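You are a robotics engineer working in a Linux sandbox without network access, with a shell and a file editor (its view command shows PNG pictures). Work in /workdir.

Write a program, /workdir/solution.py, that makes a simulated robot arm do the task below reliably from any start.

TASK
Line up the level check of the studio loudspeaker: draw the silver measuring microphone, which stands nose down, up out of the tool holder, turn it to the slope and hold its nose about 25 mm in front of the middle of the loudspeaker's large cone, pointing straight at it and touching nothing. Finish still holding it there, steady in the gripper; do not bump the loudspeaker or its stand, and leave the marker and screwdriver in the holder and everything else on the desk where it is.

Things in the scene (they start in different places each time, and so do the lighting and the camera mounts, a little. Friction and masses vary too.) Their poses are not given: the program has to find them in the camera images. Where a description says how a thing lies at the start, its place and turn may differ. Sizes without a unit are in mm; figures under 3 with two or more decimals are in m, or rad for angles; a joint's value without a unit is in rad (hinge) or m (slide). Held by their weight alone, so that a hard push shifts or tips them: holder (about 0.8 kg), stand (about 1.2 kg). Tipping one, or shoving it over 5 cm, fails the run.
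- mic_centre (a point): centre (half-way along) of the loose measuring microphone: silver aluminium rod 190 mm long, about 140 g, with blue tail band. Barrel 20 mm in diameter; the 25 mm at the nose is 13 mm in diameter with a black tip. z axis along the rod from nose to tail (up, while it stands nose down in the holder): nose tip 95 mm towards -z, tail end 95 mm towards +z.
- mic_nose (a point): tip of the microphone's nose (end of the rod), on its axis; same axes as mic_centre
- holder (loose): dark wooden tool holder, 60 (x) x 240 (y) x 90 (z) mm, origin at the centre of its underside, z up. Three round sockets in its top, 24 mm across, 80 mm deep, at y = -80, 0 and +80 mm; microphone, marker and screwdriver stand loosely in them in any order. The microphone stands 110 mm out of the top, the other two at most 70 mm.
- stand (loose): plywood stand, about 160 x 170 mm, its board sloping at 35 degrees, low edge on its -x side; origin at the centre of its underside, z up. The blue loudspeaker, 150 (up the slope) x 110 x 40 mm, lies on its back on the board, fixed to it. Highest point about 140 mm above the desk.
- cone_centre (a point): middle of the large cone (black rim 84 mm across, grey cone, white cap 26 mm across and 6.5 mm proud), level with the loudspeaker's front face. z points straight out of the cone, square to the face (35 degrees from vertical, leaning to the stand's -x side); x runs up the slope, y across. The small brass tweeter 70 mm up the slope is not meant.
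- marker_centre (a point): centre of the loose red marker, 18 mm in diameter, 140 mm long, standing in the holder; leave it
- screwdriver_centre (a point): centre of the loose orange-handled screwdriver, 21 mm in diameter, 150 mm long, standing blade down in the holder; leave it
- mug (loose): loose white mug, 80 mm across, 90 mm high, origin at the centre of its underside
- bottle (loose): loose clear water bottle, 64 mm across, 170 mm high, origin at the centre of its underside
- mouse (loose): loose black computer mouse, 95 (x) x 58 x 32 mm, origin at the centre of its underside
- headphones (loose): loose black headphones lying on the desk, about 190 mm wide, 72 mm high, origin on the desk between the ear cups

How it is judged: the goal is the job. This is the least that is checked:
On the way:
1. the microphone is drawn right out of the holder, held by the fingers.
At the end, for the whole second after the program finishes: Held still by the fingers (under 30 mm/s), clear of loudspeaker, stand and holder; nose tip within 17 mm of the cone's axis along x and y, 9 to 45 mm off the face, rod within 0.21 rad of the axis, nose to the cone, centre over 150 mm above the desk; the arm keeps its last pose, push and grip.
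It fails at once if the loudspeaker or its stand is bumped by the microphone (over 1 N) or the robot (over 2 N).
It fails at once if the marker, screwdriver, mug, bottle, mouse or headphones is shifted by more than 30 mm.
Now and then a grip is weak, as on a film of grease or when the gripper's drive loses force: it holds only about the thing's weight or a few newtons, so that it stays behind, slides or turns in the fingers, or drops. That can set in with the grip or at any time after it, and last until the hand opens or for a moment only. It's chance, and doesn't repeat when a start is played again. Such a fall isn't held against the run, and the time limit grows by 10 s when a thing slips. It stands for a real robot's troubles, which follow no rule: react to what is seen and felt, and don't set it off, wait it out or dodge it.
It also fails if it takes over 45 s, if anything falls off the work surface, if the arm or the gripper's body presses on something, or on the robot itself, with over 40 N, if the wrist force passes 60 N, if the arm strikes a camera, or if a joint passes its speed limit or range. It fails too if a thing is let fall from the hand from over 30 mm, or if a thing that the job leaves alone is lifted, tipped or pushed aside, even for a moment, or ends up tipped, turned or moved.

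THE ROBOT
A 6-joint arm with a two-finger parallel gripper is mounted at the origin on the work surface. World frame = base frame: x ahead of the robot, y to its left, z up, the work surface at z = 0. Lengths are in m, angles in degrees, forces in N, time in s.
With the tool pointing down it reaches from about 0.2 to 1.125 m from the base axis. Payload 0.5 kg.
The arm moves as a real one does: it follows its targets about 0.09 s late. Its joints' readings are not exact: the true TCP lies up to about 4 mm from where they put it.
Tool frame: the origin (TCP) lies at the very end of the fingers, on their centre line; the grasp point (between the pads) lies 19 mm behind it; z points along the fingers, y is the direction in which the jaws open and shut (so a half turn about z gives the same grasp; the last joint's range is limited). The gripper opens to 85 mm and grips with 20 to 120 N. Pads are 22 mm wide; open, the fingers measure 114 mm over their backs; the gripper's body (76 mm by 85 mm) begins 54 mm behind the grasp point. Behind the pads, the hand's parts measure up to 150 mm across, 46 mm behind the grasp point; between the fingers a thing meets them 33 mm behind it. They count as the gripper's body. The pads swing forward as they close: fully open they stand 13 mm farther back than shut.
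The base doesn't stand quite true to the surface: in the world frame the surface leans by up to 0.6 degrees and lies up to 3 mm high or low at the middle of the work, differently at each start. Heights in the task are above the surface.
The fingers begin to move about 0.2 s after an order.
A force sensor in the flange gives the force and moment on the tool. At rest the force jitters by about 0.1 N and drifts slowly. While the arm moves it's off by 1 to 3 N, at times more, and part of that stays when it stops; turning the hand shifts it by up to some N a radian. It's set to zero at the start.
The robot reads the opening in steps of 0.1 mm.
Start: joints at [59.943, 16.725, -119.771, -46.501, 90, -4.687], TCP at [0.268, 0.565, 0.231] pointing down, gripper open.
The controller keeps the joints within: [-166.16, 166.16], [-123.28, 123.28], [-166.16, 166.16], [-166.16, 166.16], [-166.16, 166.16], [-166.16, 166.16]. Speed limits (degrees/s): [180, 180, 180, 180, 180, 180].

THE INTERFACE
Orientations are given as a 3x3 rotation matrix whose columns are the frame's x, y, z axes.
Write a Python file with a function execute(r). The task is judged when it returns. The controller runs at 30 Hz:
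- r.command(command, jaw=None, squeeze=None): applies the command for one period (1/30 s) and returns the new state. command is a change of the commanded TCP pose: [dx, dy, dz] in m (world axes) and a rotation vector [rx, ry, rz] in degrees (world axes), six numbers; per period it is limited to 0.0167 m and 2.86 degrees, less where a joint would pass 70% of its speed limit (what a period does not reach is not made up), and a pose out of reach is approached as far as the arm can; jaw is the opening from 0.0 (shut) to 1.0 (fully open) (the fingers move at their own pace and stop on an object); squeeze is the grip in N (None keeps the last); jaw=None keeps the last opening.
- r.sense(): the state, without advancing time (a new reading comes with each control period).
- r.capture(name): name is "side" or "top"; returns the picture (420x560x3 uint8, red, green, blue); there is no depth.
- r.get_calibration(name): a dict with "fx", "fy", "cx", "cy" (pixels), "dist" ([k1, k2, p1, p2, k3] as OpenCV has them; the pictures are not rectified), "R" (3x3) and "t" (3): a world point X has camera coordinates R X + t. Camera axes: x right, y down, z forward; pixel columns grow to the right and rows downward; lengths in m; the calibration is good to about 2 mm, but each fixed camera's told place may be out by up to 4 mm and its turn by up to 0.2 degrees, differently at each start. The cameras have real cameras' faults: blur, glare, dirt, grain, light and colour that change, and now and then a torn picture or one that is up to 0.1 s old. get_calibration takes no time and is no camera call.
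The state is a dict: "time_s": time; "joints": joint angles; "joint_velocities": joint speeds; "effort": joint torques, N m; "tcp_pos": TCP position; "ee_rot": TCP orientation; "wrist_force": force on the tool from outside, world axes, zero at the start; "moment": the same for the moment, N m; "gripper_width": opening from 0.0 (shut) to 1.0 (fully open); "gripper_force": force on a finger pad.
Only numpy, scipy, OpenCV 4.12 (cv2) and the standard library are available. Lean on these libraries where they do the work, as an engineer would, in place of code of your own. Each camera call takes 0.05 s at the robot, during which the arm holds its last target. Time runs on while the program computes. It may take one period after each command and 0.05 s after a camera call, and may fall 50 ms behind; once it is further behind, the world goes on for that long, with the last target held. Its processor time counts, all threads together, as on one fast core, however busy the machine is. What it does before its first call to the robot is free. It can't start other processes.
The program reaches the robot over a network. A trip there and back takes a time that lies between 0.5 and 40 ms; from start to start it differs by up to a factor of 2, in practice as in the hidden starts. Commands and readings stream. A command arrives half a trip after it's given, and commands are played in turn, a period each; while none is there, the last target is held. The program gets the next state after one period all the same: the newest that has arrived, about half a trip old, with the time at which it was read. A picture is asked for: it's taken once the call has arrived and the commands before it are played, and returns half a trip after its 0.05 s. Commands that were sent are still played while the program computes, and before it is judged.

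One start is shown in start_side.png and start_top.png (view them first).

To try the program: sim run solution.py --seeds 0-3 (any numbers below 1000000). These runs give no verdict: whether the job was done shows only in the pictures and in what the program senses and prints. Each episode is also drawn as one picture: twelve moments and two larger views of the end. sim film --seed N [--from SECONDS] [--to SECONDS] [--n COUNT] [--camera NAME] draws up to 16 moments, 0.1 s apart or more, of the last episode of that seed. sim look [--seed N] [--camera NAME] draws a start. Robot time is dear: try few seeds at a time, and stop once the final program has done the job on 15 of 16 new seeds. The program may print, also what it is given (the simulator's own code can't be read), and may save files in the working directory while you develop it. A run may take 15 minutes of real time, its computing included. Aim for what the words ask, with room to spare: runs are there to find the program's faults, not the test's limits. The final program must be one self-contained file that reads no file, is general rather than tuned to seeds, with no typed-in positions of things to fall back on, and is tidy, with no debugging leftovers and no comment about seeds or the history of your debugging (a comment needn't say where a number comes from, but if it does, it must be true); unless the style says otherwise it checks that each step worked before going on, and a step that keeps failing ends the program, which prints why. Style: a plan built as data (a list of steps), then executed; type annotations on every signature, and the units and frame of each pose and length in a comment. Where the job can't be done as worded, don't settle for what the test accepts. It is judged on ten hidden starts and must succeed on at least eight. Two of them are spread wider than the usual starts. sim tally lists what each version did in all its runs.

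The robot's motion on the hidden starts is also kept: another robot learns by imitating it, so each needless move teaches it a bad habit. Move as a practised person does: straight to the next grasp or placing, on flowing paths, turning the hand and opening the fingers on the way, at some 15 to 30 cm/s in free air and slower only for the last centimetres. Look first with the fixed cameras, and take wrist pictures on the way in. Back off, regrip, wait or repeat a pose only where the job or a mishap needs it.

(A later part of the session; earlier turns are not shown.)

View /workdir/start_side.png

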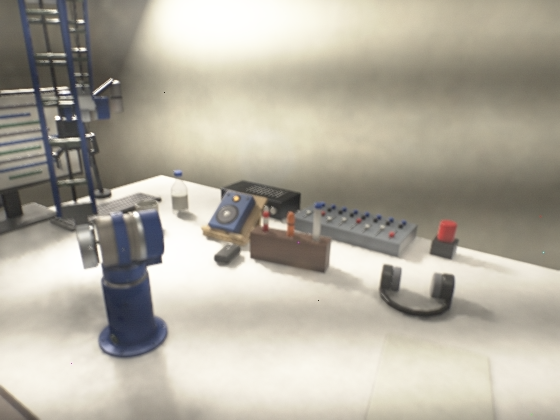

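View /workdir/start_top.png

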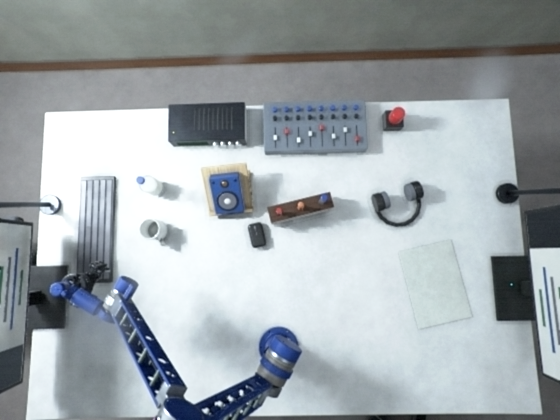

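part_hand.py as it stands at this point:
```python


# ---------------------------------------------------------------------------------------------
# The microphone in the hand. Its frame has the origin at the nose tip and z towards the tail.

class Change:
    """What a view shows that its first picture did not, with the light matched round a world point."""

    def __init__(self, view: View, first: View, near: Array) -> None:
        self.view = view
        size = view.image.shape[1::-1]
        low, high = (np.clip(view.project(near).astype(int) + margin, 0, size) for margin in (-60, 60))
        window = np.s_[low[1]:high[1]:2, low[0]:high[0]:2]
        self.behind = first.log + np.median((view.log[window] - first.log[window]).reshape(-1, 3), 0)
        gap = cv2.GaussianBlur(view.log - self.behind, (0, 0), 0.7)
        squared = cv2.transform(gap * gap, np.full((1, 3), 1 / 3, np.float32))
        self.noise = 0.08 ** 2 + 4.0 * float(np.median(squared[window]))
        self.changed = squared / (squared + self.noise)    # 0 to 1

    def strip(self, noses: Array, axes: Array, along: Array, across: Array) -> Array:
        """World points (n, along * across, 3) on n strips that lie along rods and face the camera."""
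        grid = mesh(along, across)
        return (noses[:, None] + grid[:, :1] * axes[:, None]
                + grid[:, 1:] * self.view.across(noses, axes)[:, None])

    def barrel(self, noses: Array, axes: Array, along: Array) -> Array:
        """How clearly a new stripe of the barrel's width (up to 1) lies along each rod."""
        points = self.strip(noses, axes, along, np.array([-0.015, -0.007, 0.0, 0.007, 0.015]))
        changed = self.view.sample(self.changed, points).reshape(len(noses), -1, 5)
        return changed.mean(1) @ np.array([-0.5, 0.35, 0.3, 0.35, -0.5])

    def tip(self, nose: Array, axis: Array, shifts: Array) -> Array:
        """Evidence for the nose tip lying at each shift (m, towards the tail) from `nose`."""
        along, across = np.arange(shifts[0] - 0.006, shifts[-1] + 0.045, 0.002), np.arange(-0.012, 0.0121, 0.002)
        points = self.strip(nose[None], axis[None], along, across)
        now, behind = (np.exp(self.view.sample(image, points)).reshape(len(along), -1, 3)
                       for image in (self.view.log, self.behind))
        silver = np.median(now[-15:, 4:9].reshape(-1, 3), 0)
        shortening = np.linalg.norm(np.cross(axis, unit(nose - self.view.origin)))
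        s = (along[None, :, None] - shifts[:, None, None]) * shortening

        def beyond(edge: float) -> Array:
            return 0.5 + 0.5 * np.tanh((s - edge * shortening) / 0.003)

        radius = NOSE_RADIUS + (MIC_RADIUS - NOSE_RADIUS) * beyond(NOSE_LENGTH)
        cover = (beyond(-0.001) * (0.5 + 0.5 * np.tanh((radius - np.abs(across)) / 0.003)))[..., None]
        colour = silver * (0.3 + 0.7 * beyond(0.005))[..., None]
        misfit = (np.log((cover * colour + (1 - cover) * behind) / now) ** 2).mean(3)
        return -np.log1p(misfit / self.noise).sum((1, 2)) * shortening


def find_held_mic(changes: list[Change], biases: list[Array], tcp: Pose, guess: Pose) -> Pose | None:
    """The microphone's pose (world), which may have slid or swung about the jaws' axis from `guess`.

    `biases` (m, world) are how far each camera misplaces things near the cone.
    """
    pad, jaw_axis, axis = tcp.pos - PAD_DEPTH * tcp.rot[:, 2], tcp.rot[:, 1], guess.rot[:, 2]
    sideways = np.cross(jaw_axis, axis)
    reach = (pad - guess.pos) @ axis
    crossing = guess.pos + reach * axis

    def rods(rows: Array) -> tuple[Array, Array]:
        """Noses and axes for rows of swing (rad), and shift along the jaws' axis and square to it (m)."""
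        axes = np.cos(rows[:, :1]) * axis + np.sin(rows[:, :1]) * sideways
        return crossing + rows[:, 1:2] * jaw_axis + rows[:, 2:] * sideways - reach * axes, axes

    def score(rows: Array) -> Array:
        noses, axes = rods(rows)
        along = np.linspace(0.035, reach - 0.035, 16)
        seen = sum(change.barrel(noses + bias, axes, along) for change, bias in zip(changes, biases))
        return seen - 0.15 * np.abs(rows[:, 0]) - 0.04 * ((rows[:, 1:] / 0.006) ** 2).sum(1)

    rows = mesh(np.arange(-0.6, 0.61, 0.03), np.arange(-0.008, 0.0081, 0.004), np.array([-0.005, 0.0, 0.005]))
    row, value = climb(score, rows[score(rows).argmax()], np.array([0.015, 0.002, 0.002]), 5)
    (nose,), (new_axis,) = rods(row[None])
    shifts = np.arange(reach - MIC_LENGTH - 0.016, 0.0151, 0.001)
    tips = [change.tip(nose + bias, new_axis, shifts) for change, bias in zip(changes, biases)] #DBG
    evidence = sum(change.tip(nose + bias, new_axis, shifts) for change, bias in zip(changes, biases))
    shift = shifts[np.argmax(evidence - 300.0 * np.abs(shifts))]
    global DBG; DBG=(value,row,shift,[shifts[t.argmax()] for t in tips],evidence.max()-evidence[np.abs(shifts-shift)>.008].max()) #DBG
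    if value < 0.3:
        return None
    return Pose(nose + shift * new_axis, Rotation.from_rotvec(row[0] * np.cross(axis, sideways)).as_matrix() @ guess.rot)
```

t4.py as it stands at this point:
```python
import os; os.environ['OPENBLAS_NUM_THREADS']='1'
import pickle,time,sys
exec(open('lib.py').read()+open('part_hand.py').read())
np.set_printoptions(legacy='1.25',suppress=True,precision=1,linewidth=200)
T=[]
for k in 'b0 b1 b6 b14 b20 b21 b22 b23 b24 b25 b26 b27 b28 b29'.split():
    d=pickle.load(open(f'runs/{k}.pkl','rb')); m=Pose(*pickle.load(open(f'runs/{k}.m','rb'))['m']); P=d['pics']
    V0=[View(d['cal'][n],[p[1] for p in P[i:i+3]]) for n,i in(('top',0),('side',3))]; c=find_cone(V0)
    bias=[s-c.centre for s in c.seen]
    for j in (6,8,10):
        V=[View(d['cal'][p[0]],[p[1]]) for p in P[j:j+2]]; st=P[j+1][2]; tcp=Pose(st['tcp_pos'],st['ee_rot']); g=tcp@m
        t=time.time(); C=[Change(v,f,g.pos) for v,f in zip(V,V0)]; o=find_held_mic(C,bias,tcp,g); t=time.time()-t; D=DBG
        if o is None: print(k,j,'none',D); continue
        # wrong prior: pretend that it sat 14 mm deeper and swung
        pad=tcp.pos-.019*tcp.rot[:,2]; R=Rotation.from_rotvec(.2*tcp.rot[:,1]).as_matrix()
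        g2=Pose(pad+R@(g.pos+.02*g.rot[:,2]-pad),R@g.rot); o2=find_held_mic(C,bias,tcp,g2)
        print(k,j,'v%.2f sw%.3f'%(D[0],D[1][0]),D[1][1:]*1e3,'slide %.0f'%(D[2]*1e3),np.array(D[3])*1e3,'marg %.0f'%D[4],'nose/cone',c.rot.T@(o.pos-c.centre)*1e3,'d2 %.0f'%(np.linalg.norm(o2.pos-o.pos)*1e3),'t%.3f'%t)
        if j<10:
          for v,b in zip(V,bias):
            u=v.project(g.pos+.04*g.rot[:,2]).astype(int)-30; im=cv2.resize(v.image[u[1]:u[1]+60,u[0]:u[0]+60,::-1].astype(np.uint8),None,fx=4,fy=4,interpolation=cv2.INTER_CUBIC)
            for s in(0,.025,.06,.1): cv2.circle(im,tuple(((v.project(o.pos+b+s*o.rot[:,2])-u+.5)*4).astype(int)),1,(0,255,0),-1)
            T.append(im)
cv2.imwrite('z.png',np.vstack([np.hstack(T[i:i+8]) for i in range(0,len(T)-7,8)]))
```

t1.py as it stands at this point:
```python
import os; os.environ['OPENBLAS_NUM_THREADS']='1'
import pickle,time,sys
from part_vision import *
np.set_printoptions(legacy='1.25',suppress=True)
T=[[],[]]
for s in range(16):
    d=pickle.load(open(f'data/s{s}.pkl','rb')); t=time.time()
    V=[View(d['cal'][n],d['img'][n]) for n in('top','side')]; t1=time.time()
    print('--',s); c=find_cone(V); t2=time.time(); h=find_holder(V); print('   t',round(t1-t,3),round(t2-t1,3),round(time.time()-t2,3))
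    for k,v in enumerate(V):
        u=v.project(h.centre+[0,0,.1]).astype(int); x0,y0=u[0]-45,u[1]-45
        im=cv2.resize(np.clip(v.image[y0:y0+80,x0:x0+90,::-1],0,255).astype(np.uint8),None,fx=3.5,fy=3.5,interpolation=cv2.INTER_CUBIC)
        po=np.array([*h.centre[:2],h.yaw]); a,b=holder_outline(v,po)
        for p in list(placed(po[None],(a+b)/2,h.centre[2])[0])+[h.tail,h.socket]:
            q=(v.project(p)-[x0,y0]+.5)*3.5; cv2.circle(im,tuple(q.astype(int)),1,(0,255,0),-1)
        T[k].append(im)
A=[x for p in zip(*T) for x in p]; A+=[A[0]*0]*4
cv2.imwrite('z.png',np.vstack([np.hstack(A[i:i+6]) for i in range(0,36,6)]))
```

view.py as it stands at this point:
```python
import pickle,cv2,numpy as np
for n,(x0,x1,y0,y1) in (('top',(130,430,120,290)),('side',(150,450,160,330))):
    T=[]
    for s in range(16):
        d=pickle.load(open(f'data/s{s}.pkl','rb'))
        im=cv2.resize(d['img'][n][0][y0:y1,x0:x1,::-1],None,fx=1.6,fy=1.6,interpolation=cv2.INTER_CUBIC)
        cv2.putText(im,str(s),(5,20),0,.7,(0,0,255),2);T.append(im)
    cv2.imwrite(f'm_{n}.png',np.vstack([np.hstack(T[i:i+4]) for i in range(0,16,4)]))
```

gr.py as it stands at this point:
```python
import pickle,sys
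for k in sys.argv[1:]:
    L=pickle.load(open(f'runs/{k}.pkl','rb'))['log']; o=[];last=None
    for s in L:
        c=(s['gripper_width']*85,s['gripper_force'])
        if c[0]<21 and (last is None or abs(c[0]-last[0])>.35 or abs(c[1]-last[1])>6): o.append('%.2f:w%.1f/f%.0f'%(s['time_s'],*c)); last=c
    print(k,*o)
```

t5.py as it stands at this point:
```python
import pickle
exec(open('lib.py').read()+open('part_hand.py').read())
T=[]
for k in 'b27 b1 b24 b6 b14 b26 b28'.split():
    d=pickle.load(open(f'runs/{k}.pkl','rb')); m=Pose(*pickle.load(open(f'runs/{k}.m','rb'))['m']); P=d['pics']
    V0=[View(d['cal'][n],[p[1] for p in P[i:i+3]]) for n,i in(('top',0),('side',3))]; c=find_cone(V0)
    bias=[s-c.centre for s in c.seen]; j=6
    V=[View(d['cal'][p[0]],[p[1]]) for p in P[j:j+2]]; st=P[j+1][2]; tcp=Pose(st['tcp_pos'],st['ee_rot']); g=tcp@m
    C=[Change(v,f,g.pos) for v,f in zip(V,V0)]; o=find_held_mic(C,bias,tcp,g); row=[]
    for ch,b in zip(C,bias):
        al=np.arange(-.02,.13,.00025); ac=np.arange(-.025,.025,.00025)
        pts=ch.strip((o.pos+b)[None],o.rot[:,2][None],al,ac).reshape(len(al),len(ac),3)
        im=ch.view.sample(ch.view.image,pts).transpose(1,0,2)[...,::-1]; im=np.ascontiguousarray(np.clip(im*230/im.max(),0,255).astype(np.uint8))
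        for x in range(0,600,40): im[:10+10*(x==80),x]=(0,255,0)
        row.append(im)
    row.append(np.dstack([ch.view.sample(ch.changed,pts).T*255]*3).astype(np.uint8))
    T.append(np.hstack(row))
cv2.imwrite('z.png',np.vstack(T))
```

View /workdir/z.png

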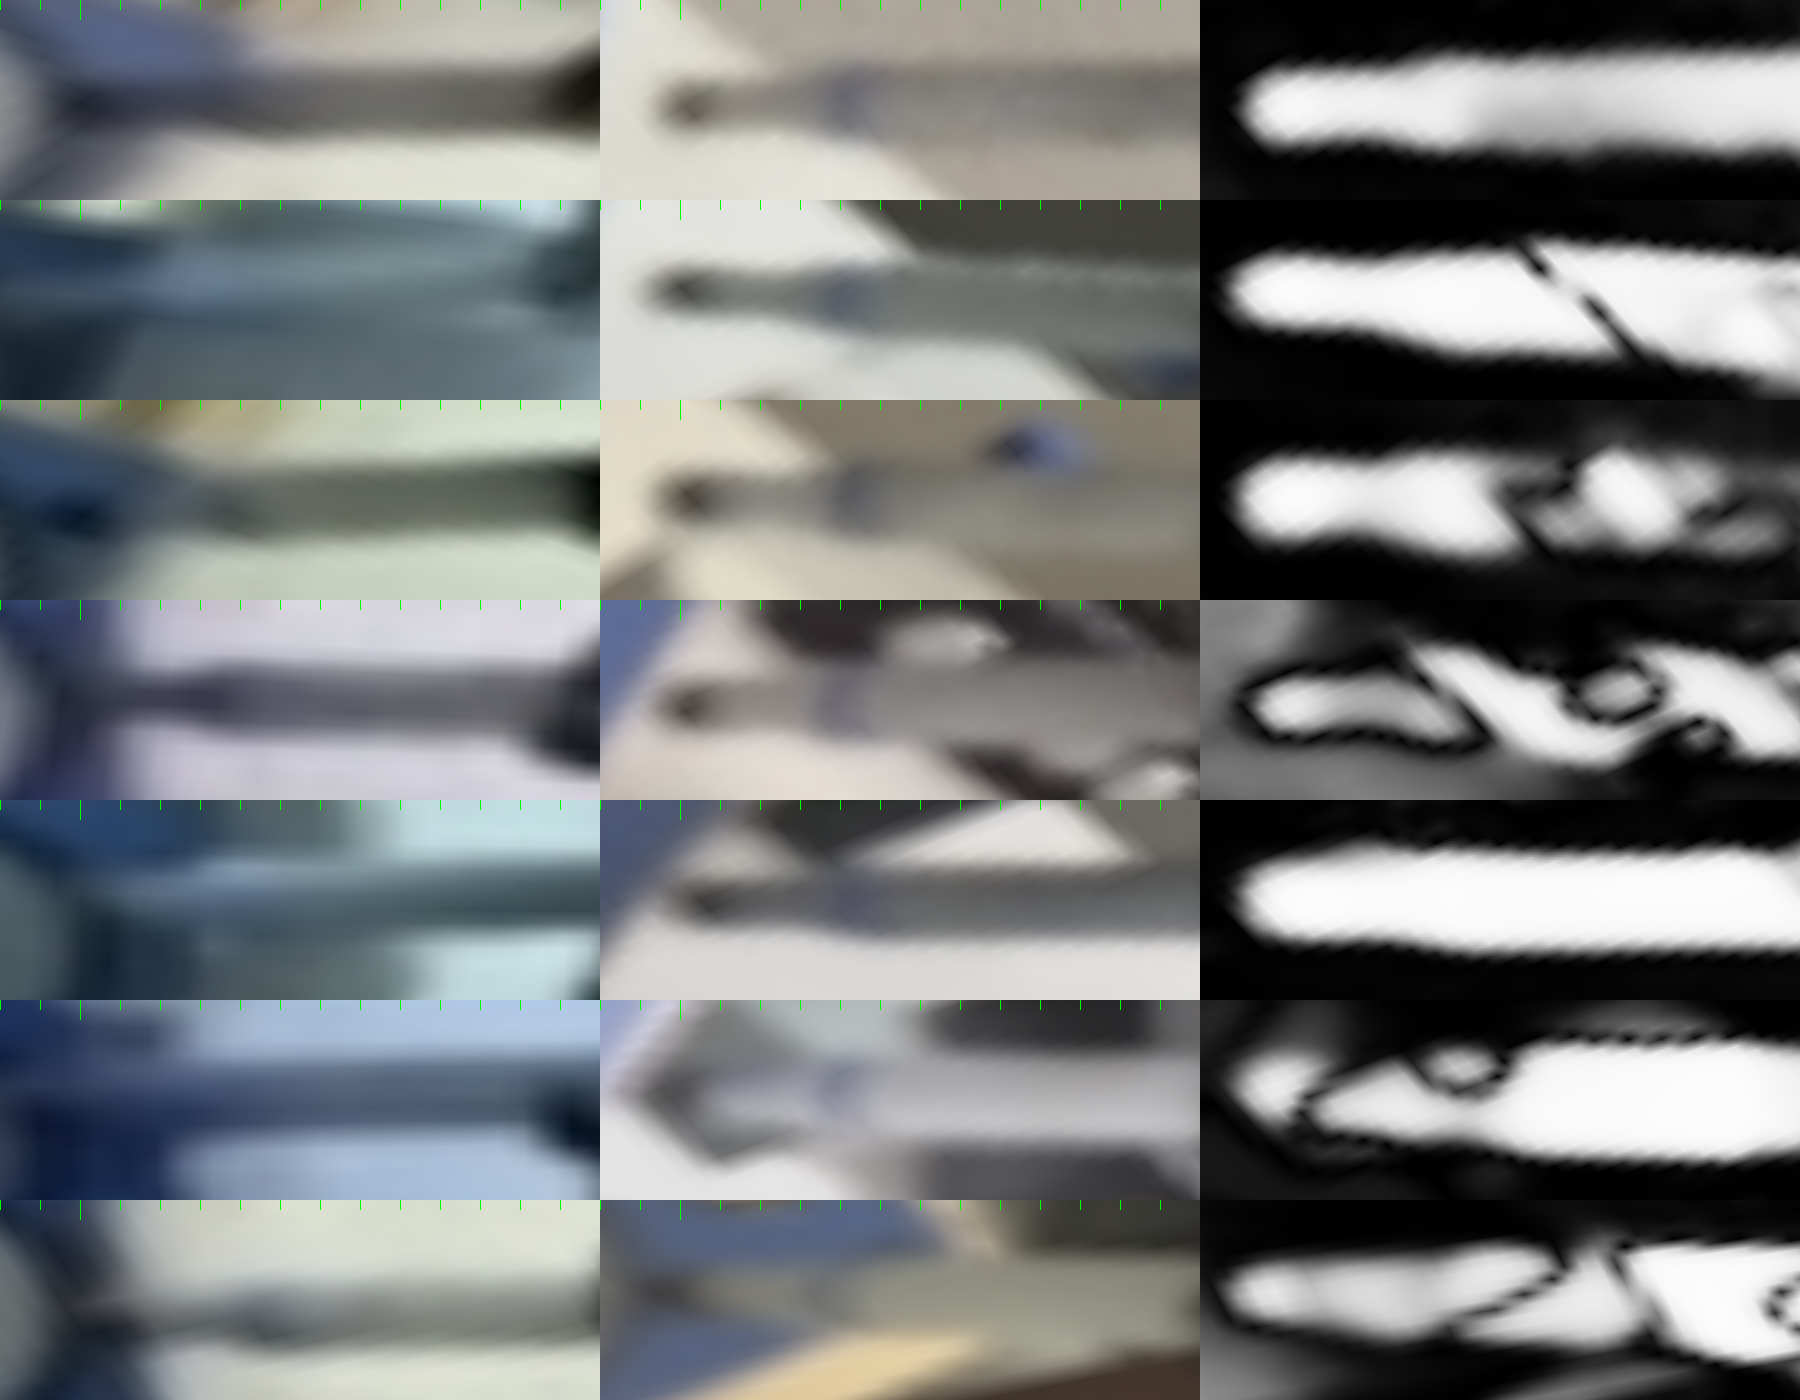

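```bash
cd /workdir; cat > part_hand.py <<'E'


# ---------------------------------------------------------------------------------------------
# The microphone out of the holder. Its frame has the origin at the nose tip and z towards the tail.

class Change:
    """What a view shows that its first picture did not, with the light matched round a world point."""

    def __init__(self, view: View, first: View, near: Array) -> None:
        self.view = view
        size = view.image.shape[1::-1]
        low, high = (np.clip(view.project(near).astype(int) + margin, 0, size) for margin in (-70, 70))
        window = np.s_[low[1]:high[1]:2, low[0]:high[0]:2]
        self.behind = first.log + np.median((view.log[window] - first.log[window]).reshape(-1, 3), 0)
        gap = cv2.GaussianBlur(view.log - self.behind, (0, 0), 0.7)
        squared = cv2.transform(gap * gap, np.full((1, 3), 1 / 3, np.float32))
        self.changed = squared / (squared + 0.1 ** 2 + 4.0 * float(np.median(squared[window])))    # 0 to 1

    def stripe(self, noses: Array, axes: Array, along: Array) -> Array:
        """How clearly a new stripe of the barrel's width (up to 1) lies along each rod (world)."""
        grid = mesh(along, np.array([-0.017, -0.007, 0.0, 0.007, 0.017]))
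        points = (noses[:, None] + grid[:, :1] * axes[:, None]
                  + grid[:, 1:] * self.view.across(noses, axes)[:, None])
        changed = self.view.sample(self.changed, points).reshape(len(noses), -1, 5)
        return changed.mean(1) @ np.array([-0.5, 0.35, 0.3, 0.35, -0.5])


class RodPatch:
    """The pixels round a rod, explained as the rod painted over the (perhaps shaded) first picture."""

    def __init__(self, change: Change, nose: Array, axis: Array, span: tuple[float, float]) -> None:
        """`span` is the stretch (m from `nose`, along `axis`) that the patch covers."""
        self.view = view = change.view
        self.pixel_size = (view.rot @ nose + view.shift)[2] / view.focal[0]    # m
        ends = view.project(nose + np.outer(span, axis))
        mask = np.zeros(view.image.shape[:2], np.uint8)
        sideways = unit(ends[1] - ends[0])[::-1] * [1, -1] * 0.021 / self.pixel_size
        cv2.fillConvexPoly(mask, np.int32(np.round([*(ends + sideways), *(ends[::-1] - sideways)])), 1)
        rows, cols = np.nonzero(mask)
        self.pixels = np.c_[cols, rows].astype(float)
        self.now = np.exp(view.log[rows, cols].T).astype(float)
        share = (self.pixels - ends[0]) @ (ends[1] - ends[0]) / ((ends[1] - ends[0]) ** 2).sum()
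        shading = np.maximum(1.0 - np.abs(4.0 * share[:, None] - np.arange(5)), 0.0)
        self.behind = np.exp(change.behind[rows, cols].T)[..., None] * shading
        self.share = share
        self.scale = 1.0 / (0.05 * (self.now.mean(0) + self.now.mean()) / 2 + 1.0)
        self.weight = self.scale

    def misfit(self, nose: Array, axis: Array) -> Array:
        """Residuals (3, pixels), about 1 where they match, for the best colours of this rod (world)."""
        tip, further = self.view.project(np.array([nose, nose + 0.08 * axis]))
        direction = (further - tip) * self.pixel_size / 0.08
        shortening = np.linalg.norm(direction)
        a, b = direction / shortening
        along, across = ((self.pixels - tip) * self.pixel_size @ np.array([[a, -b], [b, a]])).T
        facing = abs(axis @ unit(nose - self.view.origin))
        blur = 1.25 * self.pixel_size

        def section(start: float, radius: float) -> Array:
            bulge = facing * np.sqrt(np.maximum(radius ** 2 - across ** 2, 0.0))
            return ((1 + np.tanh((along - start * shortening + bulge) / blur))
                    * (np.tanh((radius - across) / blur) + np.tanh((radius + across) / blur)) / 4)

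        barrel = section(NOSE_LENGTH + 0.004, MIC_RADIUS)
        whole, bright = (np.maximum(section(start, NOSE_RADIUS), barrel) for start in (0.0, 0.007))
        ring = section(0.040, MIC_RADIUS) - section(0.044, MIC_RADIUS)
        paint = 0.15 * whole + 0.85 * bright - np.outer([0.55, 0.5, 0.1], ring)
        u = np.clip(across / MIC_RADIUS, -1.0, 1.0)
        gloss = np.stack([np.ones_like(u), u, u * u, self.share], 1)
        columns = np.concatenate([self.behind * (1 - whole)[:, None], paint[..., None] * gloss], 2)
        weighted = (columns * (self.weight ** 2)[:, None]).transpose(0, 2, 1)
        colours = np.linalg.solve(weighted @ columns + 1e-6 * np.eye(9), weighted @ self.now[..., None])
        return ((columns @ colours)[..., 0] - self.now) * self.scale

    def reweigh(self, nose: Array, axis: Array) -> None:
        """Discount the pixels that this rod cannot explain: fingers, glints, sharp shadows."""
        self.weight = self.scale / np.sqrt(1.0 + (self.misfit(nose, axis) ** 2).mean(0) / 2.0)


def rod_cost(patches: list[RodPatch], biases: list[Array], nose: Array, axis: Array) -> float:
    return sum(np.log1p((patch.misfit(nose + bias, axis) ** 2).mean(0) / 2.0).sum()
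               for patch, bias in zip(patches, biases))


def find_held_mic(changes: list[Change], biases: list[Array], tcp: Pose, guess: Pose) -> Pose | None:
    """The microphone's pose (world), which may have slid or swung about the jaws' axis from `guess`.

    `biases` (m, world) are how far each camera misplaces things near the cone.
    """
    jaws, axis = tcp.rot[:, 1], guess.rot[:, 2]
    sideways = np.cross(jaws, axis)
    reach = (tcp.pos - PAD_DEPTH * tcp.rot[:, 2] - guess.pos) @ axis    # nose to pads
    spread = np.array([0.1, 0.004, 0.004, 0.015])

    def rod(p: Array) -> tuple[Array, Array]:
        """Nose and axis for a swing (rad), shifts along and square to the jaws' axis, and a slide (m)."""
        axes = np.cos(p[..., :1]) * axis + np.sin(p[..., :1]) * sideways
        held = guess.pos + reach * axis + p[..., 1:2] * jaws + p[..., 2:3] * sideways
        return held - (reach + p[..., 3:]) * axes, axes

    rows = mesh(np.arange(-0.6, 0.61, 0.025), np.arange(-0.008, 0.0081, 0.004), np.array([-0.004, 0.004]), np.zeros(1))
    noses, axes = rod(rows)
    stripes = sum(change.stripe(noses + bias, axes, np.linspace(0.03, reach - 0.04, 14))
                  for change, bias in zip(changes, biases))
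    best = np.argmax(stripes - 0.3 * np.abs(rows[:, 0]) - 8.0 * np.abs(rows[:, 1]))
    if stripes[best] < 0.25:
        return None
    p = rows[best] * [1.0, 1.0, 0.5, 1.0]
    slides = np.arange(-0.016, MIC_LENGTH - reach + 0.017, 0.004)
    for span in ((-slides[-1] - 0.012, 0.100), (-0.016, 0.100)):
        nose, direction = rod(p)
        patches = [RodPatch(change, nose + bias, direction, span) for change, bias in zip(changes, biases)]

        def residuals(q: Array) -> Array:
            nose, direction = rod(q)
            return np.concatenate([(patch.misfit(nose + bias, direction) * patch.weight / patch.scale).ravel()
                                   for patch, bias in zip(patches, biases)] + [5.0 * q / spread])

        trials = [np.append(p[:3], slide) for slide in slides]
        costs=[rod_cost(patches, biases, *rod(q)) + 500.0 * abs(q[3]) for q in trials] #DBG
        if span[0] < -0.016: global DBG; DBG=np.array(costs)-min(costs) #DBG
        if span[0] < -0.016:
            p = min(trials, key=lambda q: rod_cost(patches, biases, *rod(q)) + 500.0 * abs(q[3]))
        for patch, bias in zip(patches, biases):
            patch.reweigh(rod(p)[0] + bias, rod(p)[1])
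        p = least_squares(residuals, p, x_scale=spread, max_nfev=4).x
    DBG=(stripes[best],p,DBG) #DBG
    return Pose(rod(p)[0], Rotation.from_rotvec(p[0] * jaws).as_matrix() @ guess.rot)
E
python3 - <<'E'
s=open('t4.py').read()
s=s.replace("""'v%.2f sw%.3f'%(D[0],D[1][0]),D[1][1:]*1e3,'slide %.0f'%(D[2]*1e3),np.array(D[3])*1e3,'marg %.0f'%D[4],""","""'v%.2f sw%.3f'%(D[0],D[1][0]),D[1][1:]*1e3,D[2].astype(int),""").replace("+.02*g.rot","+.014*g.rot")
open('t4.py','w').write(s)
E
python3 t4.py
```

View /workdir/z.png

```text
b0 6 v1.65 sw-0.000 [-2.1  4.1 -8. ] [ 45   0   6  32  64  94 115 124 124 122 127 145 172 201] nose/cone [ 2.2  6.7 72.9] d2 0 t0.063
b0 8 v1.36 sw-0.004 [-0.6  5.2 -8.6] [ 65  14   0  28  62  95 120 141 154 173 201 235 270 303] nose/cone [-2.2 10.7 31.7] d2 1 t0.055
b0 10 v1.36 sw-0.003 [-0.7  5.5 -8.1] [ 73  20   0  25  62  94 119 135 151 167 191 223 257 289] nose/cone [-2.8 11.1 31. ] d2 1 t0.054
b1 6 v1.00 sw0.026 [ -3.6  -6.  -13.7] [  0  37  74 107 128 145 157 163 166 167 181 211 242 276] nose/cone [-5.   9.2 78.3] d2 3 t0.056
b1 8 v1.16 sw0.035 [ -4.9  -4.4 -15.9] [  0   1  19  40  62  84 105 123 137 148 161 175 189 203] nose/cone [-3.2 10.4 38.6] d2 4 t0.053
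b1 10 v1.14 sw0.043 [ -3.6  -4.9 -12.9] [  7   0  19  44  69  96 120 142 160 173 189 204 222 239] nose/cone [-1.2 12.9 35.6] d2 8 t0.050
b6 6 v1.13 sw0.003 [ -1.6   3.1 -10.2] [ 56   0  29  64  92 120 137 141 135 143 171 210 241 267] nose/cone [-0.7  6.1 75.2] d2 1 t0.056
b6 8 v0.88 sw0.002 [-3.1  3.5 -9.4] [  2   0   4   9  21  41  63  84 107 129 150 169 178 179] nose/cone [-2.9  7.6 32.9] d2 2 t0.057
b6 10 v1.24 sw-0.010 [-2.1  2.5 -8. ] [ 54   0  10  44  77 113 142 168 190 223 258 298 340 373] nose/cone [-5.   8.1 31.6] d2 0 t0.054
b14 6 v1.51 sw0.032 [-4.6 -2.9 -7.5] [ 75   5   0  25  54  81 101 118 126 140 160 182 203 223] nose/cone [ 3.7 10.3 73. ] d2 3 t0.056
b14 8 v1.32 sw0.020 [ -4.   -2.5 -12.8] [  7   0  24  62  91 118 135 150 168 194 217 243 269 293] nose/cone [-1.4  5.9 36.4] d2 7 t0.056
b14 10 v1.05 sw0.019 [ -4.1  -2.6 -12.7] [  7   0  21  55  87 115 132 147 166 192 217 242 266 287] nose/cone [-1.5  6.  36.2] d2 6 t0.055
b20 6 v1.44 sw0.023 [-0.6 -6.  -7.9] [ 69  21   0  22  55  90 114 129 141 151 166 185 208 230] nose/cone [ 7.7 -3.8 73.1] d2 1 t0.057
b20 8 v1.05 sw0.012 [-0.1 -5.8 -8.7] [ 32   7   0  16  44  79 106 126 152 182 211 237 262 285] nose/cone [ 2.2 -1.6 32.1] d2 2 t0.054
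b20 10 v1.06 sw0.013 [-0.1 -6.  -9.2] [ 38   6   0  16  43  79 107 129 158 189 221 248 272 293] nose/cone [ 1.6 -1.8 32.6] d2 1 t0.056
b21 6 v1.48 sw-0.022 [-6.8 -1.9 -0.1] [ 83  52  28  11   0   2  21  45  74 101 122 149 182 214] nose/cone [-2.5  6.6 65.3] d2 1 t0.061
b21 8 v1.29 sw-0.017 [-8.5 -3.2  2.7] [108  79  43  12   0  13  49  88 132 169 208 238 270 297] nose/cone [-4.1 10.7 21.1] d2 1 t0.061
b21 10 v1.29 sw-0.015 [-8.6 -2.7  2.9] [ 94  63  36  14   0  15  51  92 132 164 193 219 250 277] nose/cone [-5.2 10.7 21. ] d2 0 t0.061
b22 6 v0.87 sw-0.036 [ -1.   -3.6 -10.4] [ 11   2   0  10  28  47  67  84  99 113 124 136 148 165] nose/cone [ 2.8 -2.5 78.1] d2 0 t0.060
b22 8 v0.59 sw-0.125 [-8.4 -3.   4.7] [18 18 14  6  0  2  6 13 17 25 35 44 53 64] nose/cone [12.5 13.3 21.6] d2 19 t0.055
b22 10 v0.57 sw-0.116 [-9.5 -1.6  5.3] [15 15 10  4  0  5  7 15 19 26 35 45 55 69] nose/cone [14.2 13.1 20.8] d2 25 t0.058
b23 6 v1.18 sw0.016 [ 0.4 -0.8 -7.8] [111  43   0  14  65 109 142 162 172 178 188 203 226 256] nose/cone [-1.5 -1.6 73. ] d2 1 t0.061
b23 8 v1.09 sw0.025 [ 1.6  2.4 -7.9] [ 85  29   0  24  72 120 152 177 194 221 258 295 328 356] nose/cone [-0.5 -0.8 31.1] d2 1 t0.060
b23 10 v1.07 sw0.026 [ 1.2  2.  -7.9] [ 43   0   9  42  76 107 132 145 161 184 208 227 243 253] nose/cone [ 0.9 -2.  31.2] d2 1 t0.058
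b24 6 v1.36 sw0.033 [-4.9 -8.9 -4.5] [127  66  15   0  40  92 133 166 191 212 228 252 274 299] nose/cone [-5.2 11.9 67.9] d2 1 t0.061
b24 8 v1.37 sw0.032 [-5.7 -9.  -3.3] [113  69  28   0   9  49  83 112 132 145 152 154 150 147] nose/cone [-8.2  9.9 24.5] d2 2 t0.058
b24 10 v1.03 sw0.031 [-5.7 -9.  -3.3] [117  72  29   0  11  51  87 118 140 156 166 169 168 165] nose/cone [-8.1  9.8 24.5] d2 0 t0.059
b25 6 v0.60 sw0.010 [-3.  -1.8 -6.8] [ 28   0  18  35  54  70  81  91 101 119 136 159 186 214] nose/cone [ 3.6 -1.1 71.3] d2 23 t0.061
b25 8 v0.61 sw0.001 [-2.  -1.2 -7. ] [ 65  16   0  11  35  68 104 138 171 199 225 252 273 285] nose/cone [ 1.2  3.8 29.6] d2 1 t0.059
b25 10 v0.36 sw0.002 [-2.2 -1.2 -6.8] [ 57  11   0  11  35  68 105 137 169 199 226 252 270 280] nose/cone [ 1.4  3.6 29.3] d2 1 t0.057
b26 6 v1.45 sw0.013 [-2.1 -7.7 -9.7] [ 26   0   9  43  72 104 127 142 154 166 188 212 244 282] nose/cone [-3.6 12.5 74.9] d2 1 t0.060
b26 8 v1.13 sw0.033 [-2.5 -7.1 -8.1] [ 62  22   0  12  39  67  87 100 108 119 132 146 172 200] nose/cone [-1.5 13.9 31.6] d2 1 t0.059
b26 10 v1.09 sw0.039 [-2.4 -5.6 -8.7] [ 44  10   0  10  32  55  75  87  99 111 125 144 168 198] nose/cone [-0.2 12.7 32.2] d2 1 t0.059
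b27 6 v1.58 sw0.011 [-3.7 -3.9 -4.9] [ 85  35   0  19  63 105 142 168 193 216 235 254 273 290] nose/cone [-4.2  3.8 68.5] d2 0 t0.057
b27 8 v1.38 sw0.015 [-5.3 -1.4 -5.3] [ 64  26   0   1  40  87 128 163 188 210 227 243 261 278] nose/cone [-5.5  3.5 26.9] d2 0 t0.058
b27 10 v1.23 sw0.005 [-5.1 -3.5 -5.3] [ 52  22   0   7  43  86 128 163 188 208 227 243 257 274] nose/cone [-4.6  4.7 27.1] d2 1 t0.056
b28 6 v0.81 sw0.017 [-0.8  0.9 -8.8] [ 54   6   0  30  59  93 123 142 151 161 176 196 223 257] nose/cone [ 1.7  0.8 73. ] d2 14 t0.067
b28 8 v0.73 sw0.016 [  0.3   2.2 -10.8] [ 29   3   0  31  68 107 135 154 172 203 240 272 302 327] nose/cone [-0.8  4.7 33.4] d2 1 t0.056
b28 10 v0.78 sw0.016 [ -0.3   2.2 -10. ] [ 59  41  16   0  26  66  99 128 154 176 199 226 256 291] nose/cone [-0.2  4.6 32.6] d2 2 t0.059
b29 6 v1.41 sw0.017 [-0.5  1.  -4.8] [ 52  15   0  18  48  83 103 116 121 127 132 150 174 199] nose/cone [-0.1  1.4 69.8] d2 1 t0.061
b29 8 v1.13 sw0.005 [ 0.9  0.9 -6.8] [ 57  20   0  13  52  97 132 166 202 243 287 326 360 386] nose/cone [-4.3  3.6 30. ] d2 1 t0.055
b29 10 v0.80 sw0.012 [-0.1  1.4 -6.7] [ 25   0   2  29  64 100 130 167 208 247 283 315 341 355] nose/cone [-1.2  1.5 29.9] d2 2 t0.056
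```

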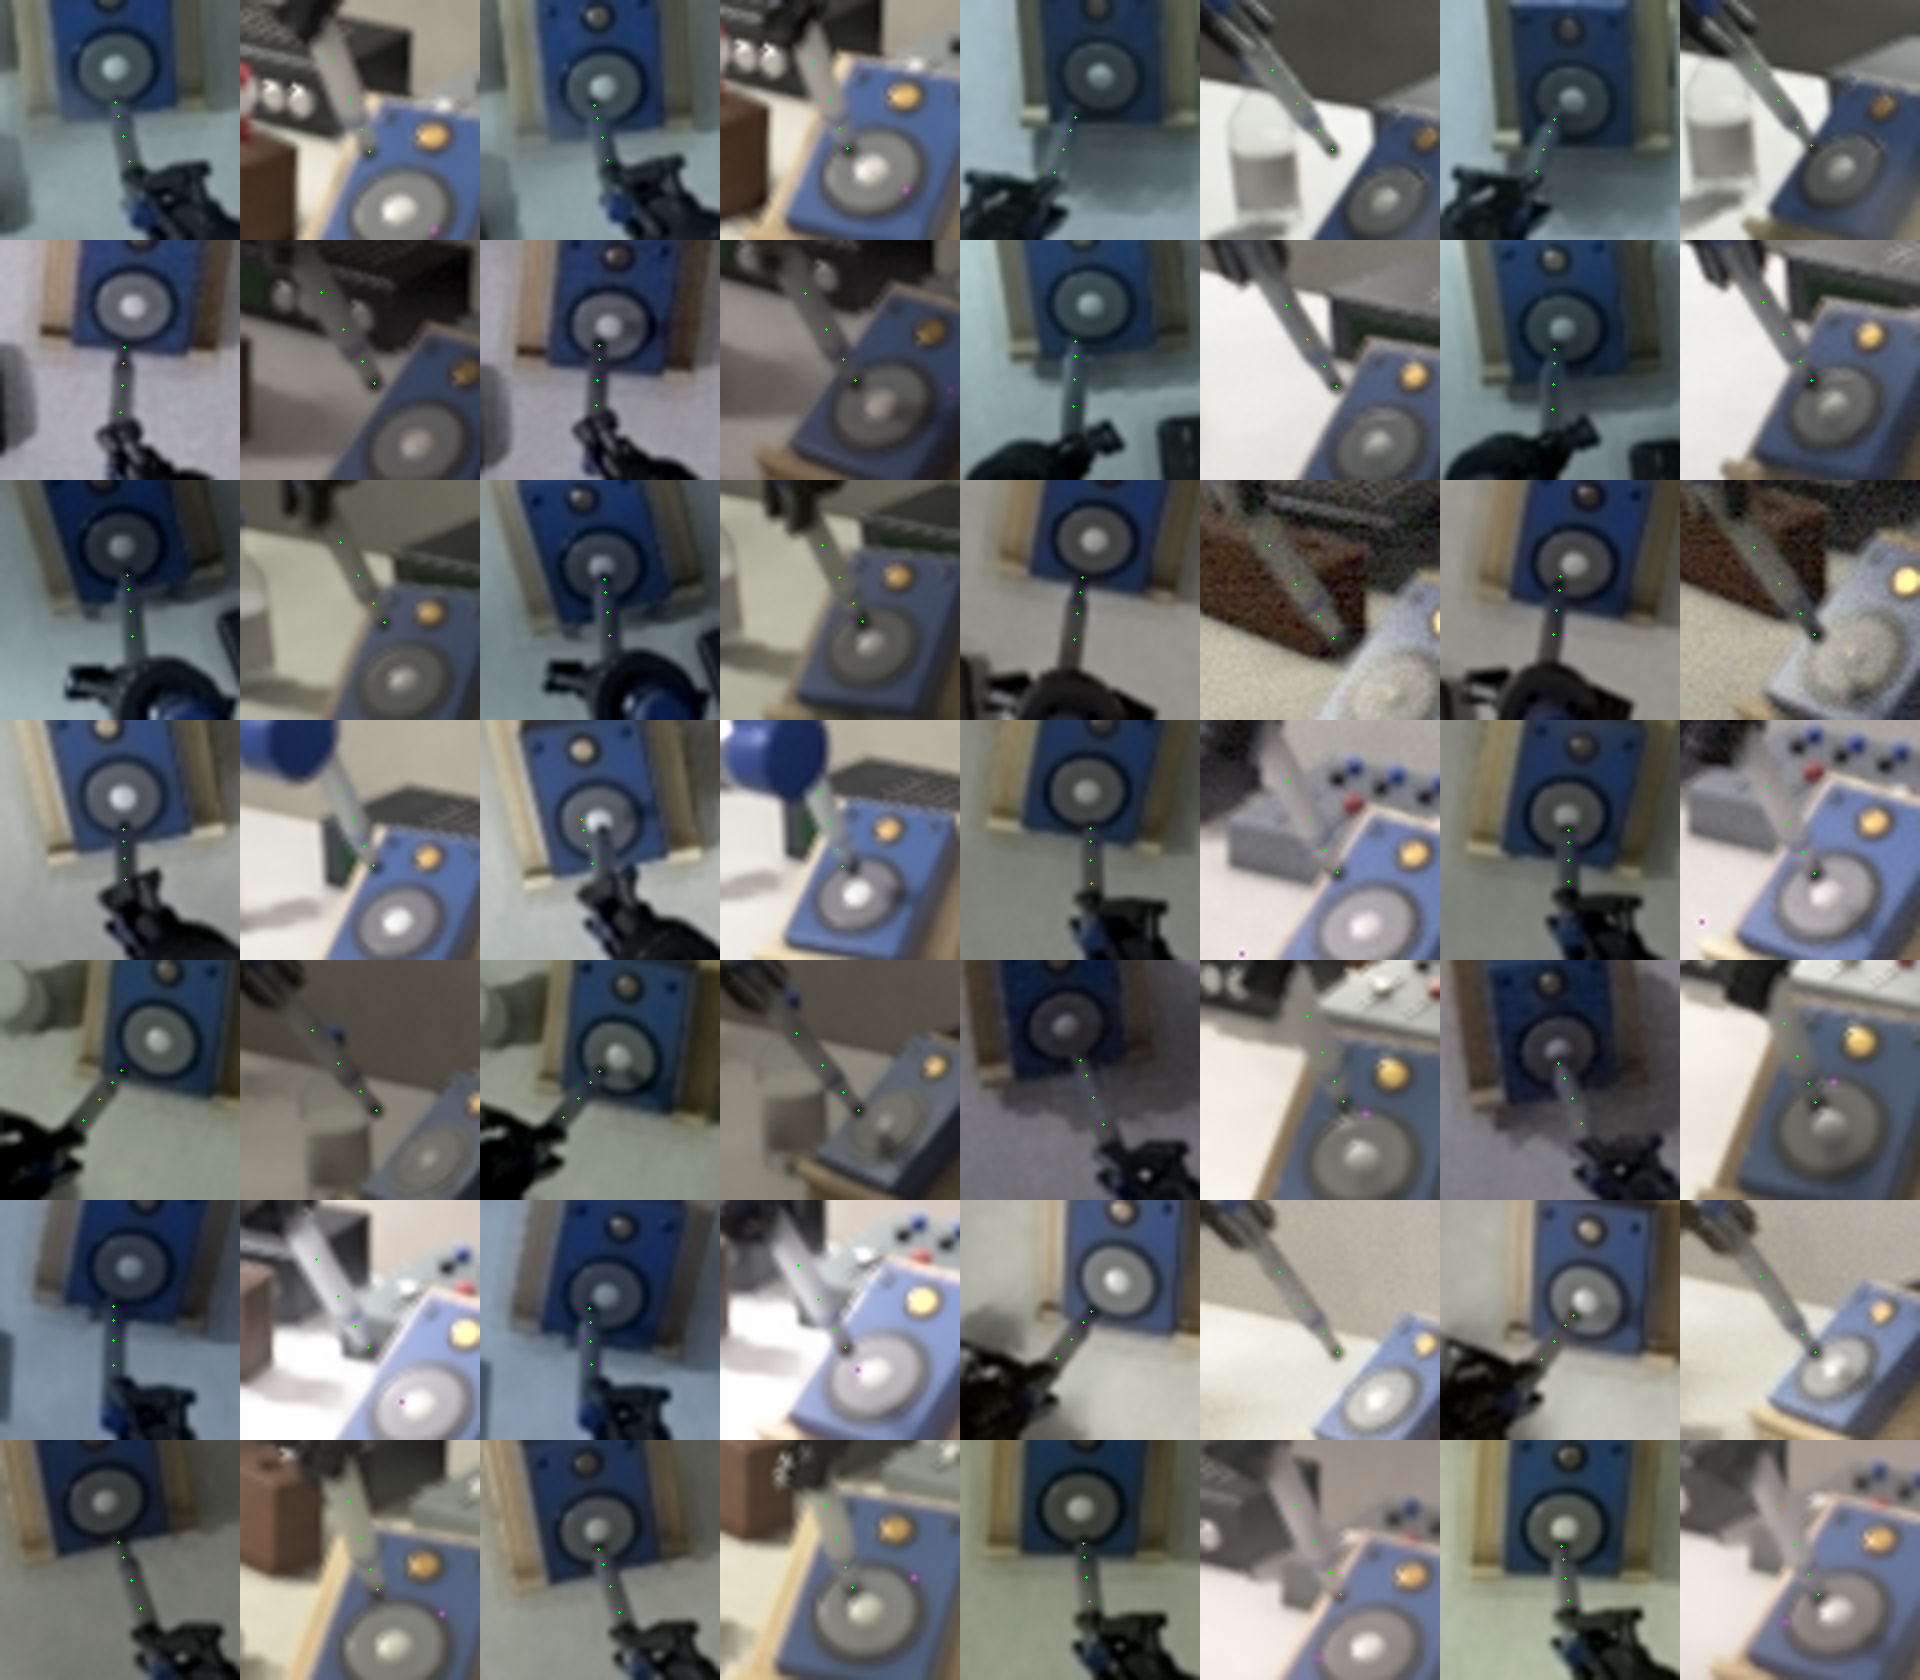

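```bash
cd /workdir; cat > t6.py <<'E'
import os; os.environ['OPENBLAS_NUM_THREADS']='1'
import pickle
src=open('part_hand.py').read()
src=src.replace('1.25 * self','K[0] * self').replace('NOSE_LENGTH + 0.004','K[1]').replace('(0.0, 0.007)','(0.0, K[2])').replace('section(0.040, MIC_RADIUS) - section(0.044, MIC_RADIUS)','section(K[3], MIC_RADIUS) - section(K[3]+K[4], MIC_RADIUS)').replace('0.15 * whole + 0.85 * bright','K[5] * whole + (1-K[5]) * bright')
src=src.replace('self.behind * (1 - whole)[:, None]','self.behind * (1 - whole)[:, None]')
src=src.replace('np.exp(view.log[rows, cols].T)','np.exp(G*view.log[rows, cols].T)').replace('np.exp(change.behind[rows, cols].T)','np.exp(G*change.behind[rows, cols].T)')
src=src.replace('1.0 / (0.05 * (self.now.mean(0) + self.now.mean()) / 2 + 1.0)','1.0/(G*(self.now.mean(0)**(1-1/G))*(0.05*((self.now**(1/G)).mean(0)+(self.now**(1/G)).mean())/2+1))')
exec(open('lib.py').read()+src)
np.set_printoptions(suppress=True,precision=4,linewidth=200)
Z=[]
for s in range(16):
    d=pickle.load(open(f'data/s{s}.pkl','rb')); V=[View(d['cal'][n],d['img'][n]) for n in('top','side')]; c=find_cone(V)
    A=[np.eye(3)-np.outer(*[unit(p-v.origin)]*2) for v,p in zip(V,c.seen)]; Z.append(np.linalg.solve(sum(A),sum(a@p for a,p in zip(A,c.seen)))[2])
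print('free z',np.mean(Z),np.std(Z))
for G in (1.,2.):
  K=np.array([1.25,.029,.007,.040,.004,.15]); S=[]
  for k in 'b0 b1 b6 b14 b20 b21 b23 b24 b25 b26 b27 b28 b29'.split():
    d=pickle.load(open(f'runs/{k}.pkl','rb')); m=Pose(*pickle.load(open(f'runs/{k}.m','rb'))['m']); P=d['pics']
    V0=[View(d['cal'][n],[p[1] for p in P[i:i+3]]) for n,i in(('top',0),('side',3))]; c=find_cone(V0); bias=[s-c.centre for s in c.seen]; j=6
    V=[View(d['cal'][p[0]],[p[1]]) for p in P[j:j+2]]; st=P[j+1][2]; tcp=Pose(st['tcp_pos'],st['ee_rot']); g=tcp@m
    C=[Change(v,f,g.pos) for v,f in zip(V,V0)]; o=find_held_mic(C,bias,tcp,g)
    S.append(([RodPatch(ch,o.pos+b,o.rot[:,2],(-.025,.1)) for ch,b in zip(C,bias)],bias,o,DBG[1][3]))
  def f(x):
    global K
    K=x[:6]; r=np.concatenate([p.misfit(o.pos+b-dx*o.rot[:,2],o.rot[:,2]).ravel() for (Ps,B,o,_),dx in zip(S,x[6:]) for p,b in zip(Ps,B)]); return r
  r=least_squares(f,np.r_[K,np.zeros(len(S))],x_scale=np.r_[.2,.003,.003,.003,.002,.1,[.003]*len(S)],loss='cauchy',f_scale=1.4,max_nfev=25)
  print(G,r.cost,r.x[:6],'slides',(r.x[6:]+[s[3] for s in S])*1e3,np.mean(r.x[6:]+[s[3] for s in S]))
E
python3 t6.py
```

```text
free z 0.08378551083831931 0.0041703095973342555
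1.0 6432.40426963256 [1.14   0.0307 0.0129 0.0451 0.0033 0.5844] slides [ -4.5372 -11.807   -7.6946  -6.364   -5.0443   5.505   -4.3094  -2.2107  -2.9548  -5.5461  -2.4277  -5.8284  -1.7855] -0.004231130944612244
2.0 6208.01439487511 [1.0646 0.0321 0.0146 0.0453 0.0055 0.3483] slides [-4.0705 -9.8759 -6.7952 -5.9918 -4.5669  8.4475 -4.332  -0.9819 -1.7381 -4.9062 -1.617  -4.681  -0.4219] -0.003194683784737048
```

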